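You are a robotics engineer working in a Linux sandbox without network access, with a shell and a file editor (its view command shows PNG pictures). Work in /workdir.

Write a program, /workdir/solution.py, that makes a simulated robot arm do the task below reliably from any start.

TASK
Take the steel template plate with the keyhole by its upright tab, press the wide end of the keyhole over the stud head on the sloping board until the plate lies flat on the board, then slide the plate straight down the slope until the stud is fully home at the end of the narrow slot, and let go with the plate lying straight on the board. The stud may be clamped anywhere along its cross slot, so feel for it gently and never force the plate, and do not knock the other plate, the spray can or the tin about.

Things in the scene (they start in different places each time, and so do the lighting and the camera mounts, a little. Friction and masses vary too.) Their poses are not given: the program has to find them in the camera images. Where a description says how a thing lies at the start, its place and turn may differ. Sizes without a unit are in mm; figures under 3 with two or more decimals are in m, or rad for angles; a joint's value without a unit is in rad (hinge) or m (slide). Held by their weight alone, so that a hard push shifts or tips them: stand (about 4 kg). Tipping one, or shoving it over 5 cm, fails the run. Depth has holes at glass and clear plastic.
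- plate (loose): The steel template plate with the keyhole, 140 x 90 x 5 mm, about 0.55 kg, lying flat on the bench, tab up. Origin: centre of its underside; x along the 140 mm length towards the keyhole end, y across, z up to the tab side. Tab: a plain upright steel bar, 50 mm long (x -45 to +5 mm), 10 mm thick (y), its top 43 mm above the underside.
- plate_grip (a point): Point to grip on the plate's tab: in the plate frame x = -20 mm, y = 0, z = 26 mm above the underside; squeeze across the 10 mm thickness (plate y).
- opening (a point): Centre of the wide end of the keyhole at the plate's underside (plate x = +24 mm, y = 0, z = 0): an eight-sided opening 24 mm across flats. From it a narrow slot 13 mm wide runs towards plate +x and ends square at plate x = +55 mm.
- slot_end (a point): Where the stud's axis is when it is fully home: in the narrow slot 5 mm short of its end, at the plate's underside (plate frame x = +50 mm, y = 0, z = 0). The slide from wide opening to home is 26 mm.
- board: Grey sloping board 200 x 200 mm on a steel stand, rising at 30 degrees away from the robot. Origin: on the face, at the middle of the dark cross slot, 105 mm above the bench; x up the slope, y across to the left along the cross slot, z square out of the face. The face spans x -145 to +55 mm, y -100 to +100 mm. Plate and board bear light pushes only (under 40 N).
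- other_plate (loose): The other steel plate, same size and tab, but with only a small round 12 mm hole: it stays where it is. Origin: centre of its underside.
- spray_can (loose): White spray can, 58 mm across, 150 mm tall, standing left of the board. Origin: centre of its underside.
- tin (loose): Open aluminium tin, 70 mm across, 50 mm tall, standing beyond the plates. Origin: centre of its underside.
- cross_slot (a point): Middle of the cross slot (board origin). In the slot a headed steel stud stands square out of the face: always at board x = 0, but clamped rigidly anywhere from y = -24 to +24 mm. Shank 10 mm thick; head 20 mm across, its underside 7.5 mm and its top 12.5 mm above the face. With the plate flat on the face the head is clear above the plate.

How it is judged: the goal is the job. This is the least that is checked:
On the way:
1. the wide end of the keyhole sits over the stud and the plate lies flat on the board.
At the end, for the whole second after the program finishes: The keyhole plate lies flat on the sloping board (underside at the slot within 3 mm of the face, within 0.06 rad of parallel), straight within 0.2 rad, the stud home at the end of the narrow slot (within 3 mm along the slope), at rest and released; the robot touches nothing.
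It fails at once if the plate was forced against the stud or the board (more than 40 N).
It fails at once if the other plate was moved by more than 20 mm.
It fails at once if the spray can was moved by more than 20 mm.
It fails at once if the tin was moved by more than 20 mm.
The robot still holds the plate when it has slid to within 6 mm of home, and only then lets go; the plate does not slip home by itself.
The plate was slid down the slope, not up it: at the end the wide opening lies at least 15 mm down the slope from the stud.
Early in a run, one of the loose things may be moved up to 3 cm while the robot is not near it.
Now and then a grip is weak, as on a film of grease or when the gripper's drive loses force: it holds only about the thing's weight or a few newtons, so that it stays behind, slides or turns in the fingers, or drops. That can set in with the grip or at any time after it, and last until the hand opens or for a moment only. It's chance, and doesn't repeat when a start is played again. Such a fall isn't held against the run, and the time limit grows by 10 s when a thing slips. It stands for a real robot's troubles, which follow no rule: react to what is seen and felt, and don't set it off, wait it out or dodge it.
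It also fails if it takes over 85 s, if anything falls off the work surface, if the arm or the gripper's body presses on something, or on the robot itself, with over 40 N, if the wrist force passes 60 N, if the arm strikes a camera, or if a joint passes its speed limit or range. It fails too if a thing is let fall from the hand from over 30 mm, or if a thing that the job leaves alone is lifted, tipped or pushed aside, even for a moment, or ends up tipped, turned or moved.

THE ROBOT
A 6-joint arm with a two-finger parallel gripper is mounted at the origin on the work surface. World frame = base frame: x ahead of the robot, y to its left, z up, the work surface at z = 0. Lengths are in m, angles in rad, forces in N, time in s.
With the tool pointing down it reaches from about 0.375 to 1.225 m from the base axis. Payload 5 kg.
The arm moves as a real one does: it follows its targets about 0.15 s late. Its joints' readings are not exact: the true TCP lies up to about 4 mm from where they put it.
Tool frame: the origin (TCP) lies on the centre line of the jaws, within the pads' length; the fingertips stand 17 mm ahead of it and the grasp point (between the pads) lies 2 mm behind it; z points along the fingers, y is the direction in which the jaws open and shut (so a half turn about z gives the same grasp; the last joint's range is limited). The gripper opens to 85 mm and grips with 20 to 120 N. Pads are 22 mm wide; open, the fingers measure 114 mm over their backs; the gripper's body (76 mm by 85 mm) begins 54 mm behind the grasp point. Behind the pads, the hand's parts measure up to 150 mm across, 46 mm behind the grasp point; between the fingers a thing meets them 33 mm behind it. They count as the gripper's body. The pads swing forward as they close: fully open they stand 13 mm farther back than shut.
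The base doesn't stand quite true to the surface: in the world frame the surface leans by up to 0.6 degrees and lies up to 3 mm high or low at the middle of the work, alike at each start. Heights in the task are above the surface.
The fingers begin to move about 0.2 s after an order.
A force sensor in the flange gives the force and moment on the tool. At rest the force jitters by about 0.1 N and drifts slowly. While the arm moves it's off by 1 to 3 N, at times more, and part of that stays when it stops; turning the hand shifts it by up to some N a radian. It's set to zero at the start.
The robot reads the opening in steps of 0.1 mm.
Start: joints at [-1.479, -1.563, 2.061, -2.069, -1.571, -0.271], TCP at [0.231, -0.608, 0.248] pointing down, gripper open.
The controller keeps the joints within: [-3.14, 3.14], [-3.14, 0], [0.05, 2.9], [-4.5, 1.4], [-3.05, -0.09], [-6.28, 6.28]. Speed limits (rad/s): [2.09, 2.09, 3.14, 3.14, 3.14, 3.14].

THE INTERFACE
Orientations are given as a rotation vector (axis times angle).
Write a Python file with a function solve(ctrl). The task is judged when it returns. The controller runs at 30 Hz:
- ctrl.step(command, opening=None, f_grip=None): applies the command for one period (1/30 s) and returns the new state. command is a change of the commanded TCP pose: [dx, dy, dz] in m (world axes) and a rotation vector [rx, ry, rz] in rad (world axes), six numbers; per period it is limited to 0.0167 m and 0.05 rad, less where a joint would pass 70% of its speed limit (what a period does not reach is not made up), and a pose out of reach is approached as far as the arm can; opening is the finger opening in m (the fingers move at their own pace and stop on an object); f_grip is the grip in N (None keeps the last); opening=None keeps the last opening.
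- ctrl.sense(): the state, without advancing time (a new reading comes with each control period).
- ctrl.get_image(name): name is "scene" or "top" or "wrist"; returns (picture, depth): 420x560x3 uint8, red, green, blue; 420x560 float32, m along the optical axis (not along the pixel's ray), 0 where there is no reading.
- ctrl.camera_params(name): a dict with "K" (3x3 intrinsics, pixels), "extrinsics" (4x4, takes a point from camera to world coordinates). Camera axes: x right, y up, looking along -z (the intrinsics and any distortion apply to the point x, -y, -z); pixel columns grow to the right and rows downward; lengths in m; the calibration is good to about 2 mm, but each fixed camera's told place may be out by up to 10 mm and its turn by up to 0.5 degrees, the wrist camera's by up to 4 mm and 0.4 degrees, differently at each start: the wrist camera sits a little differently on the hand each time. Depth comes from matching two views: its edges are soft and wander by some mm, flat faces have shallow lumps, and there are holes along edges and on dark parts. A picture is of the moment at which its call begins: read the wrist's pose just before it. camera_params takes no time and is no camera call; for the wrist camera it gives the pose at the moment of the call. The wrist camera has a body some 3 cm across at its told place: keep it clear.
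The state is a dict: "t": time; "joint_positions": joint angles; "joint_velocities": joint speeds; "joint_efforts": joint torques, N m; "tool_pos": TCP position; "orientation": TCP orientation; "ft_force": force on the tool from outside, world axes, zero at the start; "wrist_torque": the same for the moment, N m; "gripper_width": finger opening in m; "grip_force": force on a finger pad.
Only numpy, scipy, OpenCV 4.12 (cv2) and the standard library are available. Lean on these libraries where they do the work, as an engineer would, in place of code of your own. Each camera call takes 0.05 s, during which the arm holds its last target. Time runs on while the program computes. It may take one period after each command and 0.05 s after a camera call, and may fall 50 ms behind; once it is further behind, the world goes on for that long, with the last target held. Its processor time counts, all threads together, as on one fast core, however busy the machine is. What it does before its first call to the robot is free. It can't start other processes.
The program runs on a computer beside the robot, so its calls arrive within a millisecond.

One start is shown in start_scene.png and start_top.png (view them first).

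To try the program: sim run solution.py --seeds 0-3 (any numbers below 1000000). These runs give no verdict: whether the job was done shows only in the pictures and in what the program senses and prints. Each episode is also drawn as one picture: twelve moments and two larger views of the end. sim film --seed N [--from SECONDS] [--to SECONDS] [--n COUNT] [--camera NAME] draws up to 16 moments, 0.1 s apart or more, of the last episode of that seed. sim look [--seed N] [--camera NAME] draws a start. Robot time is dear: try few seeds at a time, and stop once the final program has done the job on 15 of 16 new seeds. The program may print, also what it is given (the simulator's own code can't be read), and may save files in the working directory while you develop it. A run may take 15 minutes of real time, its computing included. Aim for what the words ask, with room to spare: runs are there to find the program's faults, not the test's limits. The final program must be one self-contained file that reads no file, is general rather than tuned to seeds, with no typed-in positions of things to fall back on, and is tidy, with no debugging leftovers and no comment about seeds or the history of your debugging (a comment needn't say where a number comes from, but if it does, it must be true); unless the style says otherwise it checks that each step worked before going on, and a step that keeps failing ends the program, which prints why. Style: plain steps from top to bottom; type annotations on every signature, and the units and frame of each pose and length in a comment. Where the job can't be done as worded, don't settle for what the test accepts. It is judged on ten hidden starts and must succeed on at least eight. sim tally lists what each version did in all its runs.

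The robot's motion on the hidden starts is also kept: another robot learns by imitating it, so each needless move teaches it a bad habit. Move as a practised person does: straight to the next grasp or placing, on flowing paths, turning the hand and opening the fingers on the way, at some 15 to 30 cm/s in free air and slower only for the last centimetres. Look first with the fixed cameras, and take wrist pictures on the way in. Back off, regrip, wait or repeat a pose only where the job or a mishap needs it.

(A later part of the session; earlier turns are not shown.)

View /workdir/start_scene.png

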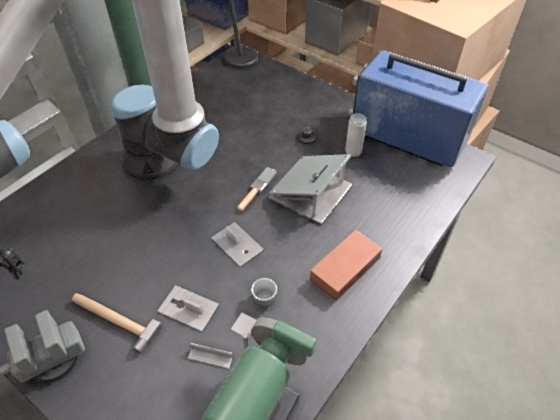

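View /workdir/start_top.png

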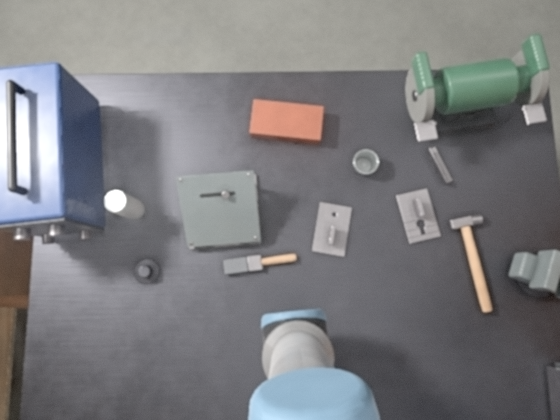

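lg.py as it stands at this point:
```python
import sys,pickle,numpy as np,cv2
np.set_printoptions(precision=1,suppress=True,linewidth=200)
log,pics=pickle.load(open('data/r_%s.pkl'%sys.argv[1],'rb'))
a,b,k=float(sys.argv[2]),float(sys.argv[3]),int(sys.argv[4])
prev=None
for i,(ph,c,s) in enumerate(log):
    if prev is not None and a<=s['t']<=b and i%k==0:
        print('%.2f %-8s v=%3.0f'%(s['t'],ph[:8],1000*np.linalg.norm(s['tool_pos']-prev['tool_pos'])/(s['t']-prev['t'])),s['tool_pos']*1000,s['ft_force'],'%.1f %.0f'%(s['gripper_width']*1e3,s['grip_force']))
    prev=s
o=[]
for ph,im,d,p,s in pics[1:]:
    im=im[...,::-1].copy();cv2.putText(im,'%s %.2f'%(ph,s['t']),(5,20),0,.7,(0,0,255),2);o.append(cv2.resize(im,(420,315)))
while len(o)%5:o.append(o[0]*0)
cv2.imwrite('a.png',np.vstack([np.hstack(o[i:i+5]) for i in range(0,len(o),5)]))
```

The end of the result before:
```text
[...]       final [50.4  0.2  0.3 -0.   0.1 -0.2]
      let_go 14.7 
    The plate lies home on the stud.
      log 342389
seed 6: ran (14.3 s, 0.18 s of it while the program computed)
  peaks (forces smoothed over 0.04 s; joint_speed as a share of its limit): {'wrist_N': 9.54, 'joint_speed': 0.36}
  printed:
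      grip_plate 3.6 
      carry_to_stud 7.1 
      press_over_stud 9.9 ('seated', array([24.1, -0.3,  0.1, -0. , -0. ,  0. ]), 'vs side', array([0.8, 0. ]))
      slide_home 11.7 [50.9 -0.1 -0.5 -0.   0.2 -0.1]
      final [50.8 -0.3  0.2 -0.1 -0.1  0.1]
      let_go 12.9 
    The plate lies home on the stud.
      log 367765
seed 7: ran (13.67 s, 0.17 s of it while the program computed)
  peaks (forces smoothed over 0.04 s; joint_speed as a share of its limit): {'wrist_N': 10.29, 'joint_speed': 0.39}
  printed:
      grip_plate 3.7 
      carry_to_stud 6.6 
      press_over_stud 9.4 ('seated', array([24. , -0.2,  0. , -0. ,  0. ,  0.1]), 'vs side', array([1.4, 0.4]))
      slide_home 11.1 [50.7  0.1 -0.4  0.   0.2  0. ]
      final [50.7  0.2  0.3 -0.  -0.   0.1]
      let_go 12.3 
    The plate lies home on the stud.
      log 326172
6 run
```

```bash
cd /workdir; python3 lg.py 352847 4.9 6.5 2;python3 lg.py 357779 9.6 12.6 1; python3 lg.py 332190 3.5 5 1;python3 lg.py 332190 12.3 14.7 2
```

View /workdir/a.png

```text
4.90 grip_pla v=  7 [564.7 -51.7  31.4] [-4.9 -0.3 -0.6] 31.7 0
4.97 grip_pla v=  2 [564.7 -51.7  31.2] [-5.1 -0.3 -0.5] 21.7 0
5.03 grip_pla v=  1 [564.7 -51.7  31.1] [-0.1  9.   1.9] 11.8 4
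5.10 grip_pla v=  1 [565.  -51.8  31.3] [-4.2 -0.6  2.7] 8.7 80
5.17 carry_to v=  0 [565.  -51.9  31.3] [-5.1 -0.7  4.1] 8.7 80
5.23 carry_to v=  1 [565.  -51.8  31.3] [-3.9 -1.   1.5] 8.7 80
5.30 carry_to v=  7 [564.7 -51.8  31.5] [-4.1 -0.3 -5.4] 8.7 79
5.37 carry_to v= 25 [564.4 -51.6  32.7] [-5.1 -0.1 -5.4] 8.7 79
5.43 carry_to v= 60 [564.3 -51.6  36. ] [-4.7 -1.5 -5.8] 8.7 76
5.50 carry_to v=102 [564.2 -51.7  42.1] [-5.9 -0.8 -5. ] 9.3 38
5.57 carry_to v=150 [564.3 -51.8  51.3] [-5.5 -1.4 -2.7] 9.2 23
5.68 recover  v=195 [564.7 -52.3  73.3] [-4.7 -0.4  2. ] 0.7 0
5.75 recover  v=109 [565.1 -52.5  82.1] [-4.6 -0.6  1.5] 0.0 0
5.82 recover  v= 45 [564.9 -52.5  86. ] [-5.1 -0.1  0.1] 0.0 0
5.88 recover  v= 17 [564.7 -52.4  87.5] [-4.4 -0.8  0. ] 0.0 0
5.95 recover  v=  6 [564.6 -52.4  88. ] [-4.2 -1.  -0.7] 0.0 0
6.12 recover  v=  1 [564.5 -52.3  88.3] [-4.8 -0.2 -1.1] 0.0 0
6.18 recover  v=  0 [564.5 -52.3  88.3] [-4.8 -0.3 -0.9] 0.0 0
6.25 recover  v=  0 [564.4 -52.3  88.3] [-4.8 -0.2 -1. ] 0.0 0
6.32 recover  v=  0 [564.4 -52.3  88.4] [-4.5 -0.4 -1.2] 8.4 0
6.38 recover  v=  1 [564.5 -52.3  88.4] [-4.7 -0.2 -1.2] 18.3 0
9.62 press_ov v=  5 [554.3 245.3 124.3] [-2.  -0.5 -5.3] 8.7 78
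9.65 press_ov v=  5 [554.4 245.3 124.1] [-1.9 -0.4 -6. ] 8.7 78
9.68 press_ov v=  5 [554.4 245.4 124. ] [-2.   0.  -5.7] 8.7 78
9.72 press_ov v=  5 [554.5 245.3 123.8] [-1.8 -0.3 -5.1] 8.7 78
9.75 press_ov v=  5 [554.6 245.4 123.7] [-1.5 -0.4 -5. ] 8.7 78
9.78 press_ov v=  5 [554.7 245.4 123.5] [-1.9 -0.1 -5.5] 8.7 78
9.82 press_ov v=  5 [554.8 245.4 123.4] [-1.4 -0.1 -5.5] 8.7 78
9.85 press_ov v=  5 [554.9 245.4 123.3] [-1.9 -0.1 -5.5] 8.7 78
9.88 press_ov v=  5 [555.  245.4 123.1] [-1.8 -0.5 -5. ] 8.7 78
9.92 press_ov v=  5 [555.  245.4 123. ] [-2.1 -0.2 -5.3] 8.7 78
9.95 press_ov v=  6 [555.1 245.4 122.8] [-1.8 -0.3 -4.7] 8.7 78
9.98 press_ov v=  7 [555.3 245.4 122.6] [-1.9 -0.6 -5.1] 8.7 78
10.02 press_ov v=  7 [555.4 245.4 122.4] [-1.7  0.6 -5.2] 8.7 78
10.05 press_ov v=  9 [555.5 245.4 122.1] [-2.1  0.3 -5.6] 8.7 78
10.08 press_ov v= 10 [555.7 245.5 121.9] [-2.2  0.2 -6.1] 8.7 78
10.12 press_ov v= 11 [555.9 245.5 121.5] [-2.2 -0.  -5.8] 8.7 78
10.15 press_ov v= 13 [556.1 245.5 121.2] [-1.9 -0.5 -5.4] 8.7 78
10.18 press_ov v= 13 [556.3 245.5 120.8] [-1.8 -0.3 -5.4] 8.7 78
10.22 press_ov v= 14 [556.5 245.5 120.4] [-2.  -0.7 -5.8] 8.7 78
10.25 press_ov v= 14 [556.8 245.5 119.9] [-2.1 -1.1 -6.2] 8.7 78
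10.28 press_ov v= 15 [557.  245.6 119.5] [-2.2 -1.2 -5.2] 8.7 78
10.32 press_ov v= 15 [557.3 245.6 119.1] [-2.3 -0.6 -6. ] 8.7 78
10.35 press_ov v= 15 [557.5 245.6 118.7] [-2.5 -0.7 -6. ] 8.7 78
10.38 press_ov v= 15 [557.8 245.6 118.3] [-2.5 -0.2 -6.4] 8.7 78
10.42 press_ov v= 15 [558.  245.6 117.8] [-3.2 -0.2 -6.2] 8.7 78
10.45 press_ov v= 15 [558.3 245.7 117.4] [-3.1 -0.  -5.7] 8.7 78
10.48 press_ov v= 15 [558.5 245.7 117. ] [-3.1 -0.3 -5.7] 8.7 78
10.52 press_ov v= 14 [558.7 245.7 116.6] [-2.6 -0.2 -5.2] 8.7 78
10.55 press_ov v= 14 [559.  245.7 116.2] [-2.   0.2 -5.8] 8.7 78
10.58 press_ov v= 13 [559.2 245.7 115.8] [-1.6  0.5 -5.8] 8.7 78
10.62 press_ov v= 12 [559.4 245.7 115.5] [-2.4 -0.5 -6. ] 8.7 78
10.65 press_ov v= 11 [559.6 245.8 115.1] [-2.4  0.  -6.7] 8.7 78
10.68 press_ov v= 10 [559.7 245.8 114.9] [-1.9 -0.3 -6.6] 8.7 78
10.72 press_ov v=  9 [559.9 245.8 114.6] [-1.4 -0.8 -6.6] 8.7 78
10.75 press_ov v=  8 [560.  245.8 114.4] [-1.3 -0.5 -6.4] 8.7 78
10.78 press_ov v=  7 [560.1 245.8 114.2] [-1.9 -0.3 -6. ] 8.7 78
10.82 press_ov v=  6 [560.2 245.8 114. ] [-1.6 -0.3 -5.5] 8.7 78
10.85 press_ov v=  6 [560.3 245.8 113.9] [-1.6 -0.2 -5.6] 8.7 78
10.88 press_ov v=  5 [560.4 245.8 113.7] [-1.9 -0.4 -5.4] 8.7 78
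10.92 press_ov v=  5 [560.5 245.8 113.6] [-2.3 -0.5 -5.3] 8.7 78
10.95 press_ov v=  4 [560.5 245.8 113.5] [-2.2  0.3 -5.8] 8.7 78
10.98 press_ov v=  4 [560.6 245.9 113.4] [-1.7 -0.  -5.5] 8.7 78
11.02 press_ov v=  4 [560.7 245.9 113.2] [-1.7 -0.2 -5.5] 8.7 78
11.05 press_ov v=  4 [560.7 245.9 113.1] [-1.9 -0.1 -5.3] 8.7 78
11.08 press_ov v=  4 [560.8 245.9 113. ] [-1.3  0.1 -6. ] 8.7 78
11.12 press_ov v=  4 [560.9 245.9 112.9] [-7.3 -0.9  0.8] 8.7 79
11.15 press_ov v=  2 [560.9 245.9 112.9] [-14.4  -3.    8.5] 8.7 81
11.18 press_ov v=  1 [561.  245.9 112.9] [-12.7  -1.9   7.9] 8.7 81
11.27 slide_ho v=  1 [561.  245.9 112.9] [-5.  -1.1 -1.7] 8.7 79
11.30 slide_ho v=  1 [560.9 245.9 112.9] [-1.9 -0.5 -4.8] 8.7 78
11.33 slide_ho v=  4 [560.8 245.9 112.8] [-1.5  0.1 -5.3] 8.7 78
11.37 slide_ho v= 11 [560.5 245.9 112.7] [-1.6  0.4 -4.6] 8.7 78
11.40 slide_ho v= 16 [560.  245.8 112.4] [-1.7  0.  -5.8] 8.7 78
11.43 slide_ho v= 19 [559.5 245.8 112.1] [-2.   0.1 -5.9] 8.7 78
11.47 slide_ho v= 21 [558.9 245.7 111.7] [-2.3  0.2 -6.2] 8.7 78
11.50 slide_ho v= 23 [558.2 245.6 111.4] [-2.2  0.2 -5.9] 8.7 78
11.53 slide_ho v= 24 [557.5 245.5 111. ] [-2.5  0.1 -5.1] 8.7 78
11.57 slide_ho v= 24 [556.8 245.5 110.6] [-2.7  0.4 -5.1] 8.7 78
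11.60 slide_ho v= 24 [556.1 245.4 110.2] [-2.1 -0.4 -5.1] 8.7 78
11.63 slide_ho v= 22 [555.5 245.3 109.8] [-3.1 -0.4 -4.6] 8.7 78
11.67 recover  v= 10 [555.3 245.3 109.6] [-3.3 -0.2 -4.1] 8.7 78
11.70 recover  v=  6 [555.4 245.3 109.7] [-4.6 -0.6 -3.6] 8.7 79
11.73 recover  v= 13 [555.8 245.3 109.9] [-2.1 -0.2 -5.9] 8.7 78
11.77 recover  v= 14 [556.2 245.3 110.2] [-2.1 -0.8 -5.4] 8.7 78
11.80 recover  v= 10 [556.5 245.4 110.3] [-2.1 -0.2 -5.8] 8.7 78
11.83 recover  v=  7 [556.7 245.4 110.5] [-2.2 -0.6 -5.9] 8.7 78
11.87 recover  v=  3 [556.8 245.4 110.5] [-1.9 -0.6 -6.2] 8.7 78
11.90 recover  v=  2 [556.8 245.4 110.5] [-2.1 -0.4 -6.1] 8.7 78
11.93 recover  v=  2 [556.9 245.4 110.6] [-1.6 -0.2 -6.1] 8.7 78
12.07 recover  v=  1 [556.9 245.4 110.6] [-2.1 -0.3 -5.9] 8.7 78
12.10 recover  v=  0 [556.9 245.4 110.6] [-2.3 -0.3 -5.5] 8.7 78
12.13 recover  v=  0 [556.9 245.4 110.6] [-1.9 -0.  -5.9] 8.7 78
12.17 recover  v=  0 [556.9 245.4 110.6] [-1.7 -0.5 -6.1] 8.7 78
12.20 recover  v=  0 [556.9 245.4 110.6] [-2.4 -0.2 -6.1] 8.7 78
12.23 recover  v=  0 [556.9 245.4 110.6] [-2.2 -0.5 -5.6] 8.7 78
12.27 recover  v=  2 [557.  245.4 110.6] [-2.   0.  -0.8] 12.3 0
12.30 recover  v=  8 [557.2 245.5 110.8] [-1.9 -0.1 -1.3] 17.1 0
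12.33 recover  v=  4 [557.2 245.5 111. ] [-1.5 -0.4 -1.6] 22.1 0
12.47 grip_pla v=  1 [557.3 245.5 111. ] [-2.  -0.4 -1.5] 39.9 0
12.51 grip_pla v=  1 [557.3 245.5 111. ] [-2.4 -0.1 -1.5] 40.0 0
12.54 grip_pla v=  1 [557.3 245.5 111. ] [-1.9  0.1 -1.4] 40.0 0
12.57 grip_pla v=  2 [557.2 245.5 111. ] [-1.4  0.  -1.1] 40.0 0
3.50 grip_pla v= 72 [ 441.4 -188.    30.7] [ 5.9 -0.4 -0.9] 40.0 0
3.53 grip_pla v= 56 [ 441.4 -188.    28.9] [ 5.4 -0.2  0.1] 40.0 0
3.57 grip_pla v= 41 [ 441.4 -188.    27.5] [ 6.4 -0.7  0.1] 40.0 0
3.60 grip_pla v= 28 [ 441.4 -188.    26.6] [ 6.6 -0.4 -0.1] 40.0 0
3.63 grip_pla v= 19 [ 441.4 -188.    25.9] [ 6.6 -0.3 -0.5] 40.0 0
3.67 grip_pla v= 13 [ 441.4 -188.    25.5] [ 5.9 -0.1 -0.5] 36.4 0
3.70 grip_pla v=  8 [ 441.4 -188.    25.2] [ 5.6 -0.4 -0.1] 31.7 0
3.73 grip_pla v=  5 [ 441.4 -188.    25.1] [ 5.7 -0.6  0.4] 26.7 0
3.77 grip_pla v=  3 [ 441.5 -188.    25. ] [ 5.7  0.  -0.1] 21.7 0
3.80 grip_pla v=  2 [ 441.5 -188.    24.9] [ 5.1 -0.3  0.2] 16.7 0
3.83 grip_pla v=  1 [ 441.5 -188.    24.9] [5.4 0.2 0.6] 11.8 0
3.87 grip_pla v=  6 [ 441.6 -188.1   25. ] [ 9.1 -2.9 -1.2] 9.0 78
3.90 grip_pla v=  2 [ 441.7 -188.2   25. ] [4.6 1.5 5.7] 9.0 80
3.93 grip_pla v=  0 [ 441.7 -188.2   25. ] [4.6 1.1 6.3] 9.0 80
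3.97 carry_to v=  0 [ 441.7 -188.2   25. ] [4.4 1.4 6. ] 9.0 80
4.00 carry_to v=  0 [ 441.6 -188.2   25. ] [4.8 0.9 5.1] 9.0 80
4.03 carry_to v=  1 [ 441.6 -188.2   25. ] [ 6.7 -0.5 -0.1] 9.0 79
4.07 carry_to v=  3 [ 441.6 -188.1   25.1] [ 5.6 -0.8 -4.8] 9.0 78
4.10 carry_to v=  8 [ 441.4 -187.9   25.2] [ 5.2 -0.7 -6.6] 9.0 78
4.13 carry_to v= 15 [ 441.2 -187.8   25.6] [ 5.9 -1.1 -6.7] 9.0 78
4.17 carry_to v= 27 [ 441.1 -187.7   26.5] [ 4.5 -2.  -6.8] 9.0 78
4.20 carry_to v= 44 [ 441.1 -187.7   28. ] [ 6.3 -1.2 -7.6] 9.0 78
4.23 carry_to v= 63 [ 441.  -187.7   30.1] [ 6.  -1.2 -7.9] 9.0 78
4.27 carry_to v= 85 [ 441.  -187.7   32.9] [ 5.  -1.1 -9.2] 9.0 78
4.30 carry_to v=108 [ 441.  -187.7   36.5] [ 6.3 -1.7 -9.6] 9.0 78
4.33 carry_to v=132 [ 441.  -187.8   40.9] [ 5.8 -0.2 -8.9] 9.0 78
4.37 carry_to v=129 [ 441.1 -187.9   45.2] [ 5.3  0.5 -0.8] 9.0 78
4.40 recover  v= 43 [ 441.8 -188.4   46.4] [ 5.2 -0.3  3.3] 9.0 78
4.43 recover  v= 84 [ 442.3 -188.8   43.6] [ 7.3 -2.4 -3.3] 9.0 78
4.47 recover  v=128 [ 442.  -188.6   39.4] [ 5.3 -0.6 -7.1] 9.0 78
4.50 recover  v=116 [ 441.6 -188.2   35.6] [ 6.  -0.2 -8. ] 9.0 78
4.53 recover  v= 86 [ 441.3 -187.9   32.7] [ 5.5 -0.1 -8.3] 9.0 78
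4.57 recover  v= 58 [ 441.1 -187.7   30.8] [ 4.9  0.4 -7. ] 9.0 78
4.60 recover  v= 35 [ 441.1 -187.7   29.6] [ 5.2 -0.2 -6.9] 9.0 78
4.63 recover  v= 24 [ 441.1 -187.7   28.8] [ 6.8 -0.2 -5.6] 9.0 78
4.67 recover  v= 14 [ 441.1 -187.7   28.4] [ 5.8 -0.4 -5.1] 9.0 75
4.91 recover  v=  3 [ 441.3 -187.9   27.7] [ 5.3 -0.4 -2.3] 9.3 47
4.94 recover  v=  1 [ 441.3 -187.9   27.7] [ 5.3 -0.1 -1.6] 9.3 47
4.97 recover  v=  0 [ 441.3 -187.9   27.7] [ 5.1 -0.3 -2.1] 9.3 47
12.35 press_ov v=  4 [521.  308.6 108.9] [ 3.4 -0.3 -5. ] 9.0 78
12.42 press_ov v=  4 [521.2 308.6 108.7] [ 2.9 -0.2 -5.4] 9.0 78
12.48 press_ov v=  4 [521.3 308.6 108.4] [ 3.  -0.1 -5.8] 9.0 78
12.55 press_ov v=  2 [521.4 308.6 108.3] [-7.3 -0.9  6.5] 9.0 80
12.67 slide_ho v=  1 [521.4 308.7 108.4] [-0.5 -0.2 -0.7] 9.0 79
12.73 slide_ho v=  4 [521.3 308.7 108.3] [ 3.4 -0.4 -4.5] 9.0 78
12.80 slide_ho v= 16 [520.5 308.8 107.9] [ 2.9 -1.5 -5. ] 9.0 78
12.87 slide_ho v= 21 [519.4 308.8 107.2] [ 2.6 -0.6 -5.5] 9.0 78
12.93 slide_ho v= 23 [518.  309.  106.5] [ 2.1 -1.1 -4.2] 9.0 78
13.00 slide_ho v= 25 [516.6 309.1 105.7] [ 3.4 -0.7 -4.5] 9.0 78
13.07 slide_ho v= 22 [515.3 309.3 104.9] [ 1.8 -0.4 -5. ] 9.0 78
13.13 recover  v=  7 [515.2 309.2 104.8] [ 1.5 -0.7 -4.6] 9.0 78
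13.20 recover  v= 14 [516.  309.1 105.3] [ 3.2  0.  -4.2] 9.0 78
13.27 recover  v=  6 [516.4 309.1 105.5] [ 2.8 -0.4 -4. ] 9.0 78
13.33 recover  v=  2 [516.6 309.1 105.6] [ 2.5 -0.2 -4.6] 9.0 78
13.50 recover  v=  0 [516.7 309.  105.7] [ 2.6 -0.4 -4.8] 9.0 78
13.57 recover  v=  0 [516.7 309.  105.7] [ 2.9 -0.4 -4.5] 9.0 78
13.63 recover  v=  0 [516.7 309.  105.7] [ 2.9 -0.5 -4.4] 9.0 78
13.70 recover  v=  4 [516.8 309.  105.8] [ 3.  -0.1  0.8] 12.5 0
13.77 recover  v=  5 [517.1 309.1 106.2] [ 2.8 -0.9 -0. ] 22.3 0
13.94 grip_pla v=  0 [517.1 309.2 106.2] [ 3.5 -1.1  0.2] 40.0 0
14.01 grip_pla v=  3 [517.  309.2 106.2] [ 3.7 -0.5  0.7] 40.0 0
14.07 grip_pla v= 11 [516.5 309.3 105.9] [ 4.3 -0.6  0.4] 40.0 0
14.14 grip_pla v= 26 [515.2 309.4 105.2] [ 3.8 -0.7  0.6] 40.0 0
14.21 grip_pla v= 39 [513.1 309.7 104. ] [ 3.6 -0.5  0.7] 40.0 0
14.32 recover  v= 39 [509.1 310.2 101.7] [ 2.4 -1.2 -0. ] 40.0 0
14.39 recover  v= 18 [507.8 310.3 101. ] [ 2.6 -0.5 -0.1] 40.0 0
14.46 recover  v=  7 [507.3 310.4 100.7] [ 3.4 -1.1  0.4] 40.0 0
14.53 recover  v=  3 [507.1 310.4 100.6] [ 3.6 -0.4  0.4] 40.0 0
14.59 recover  v=  2 [507.  310.4 100.6] [ 3.4 -0.8  0.3] 40.0 0
```

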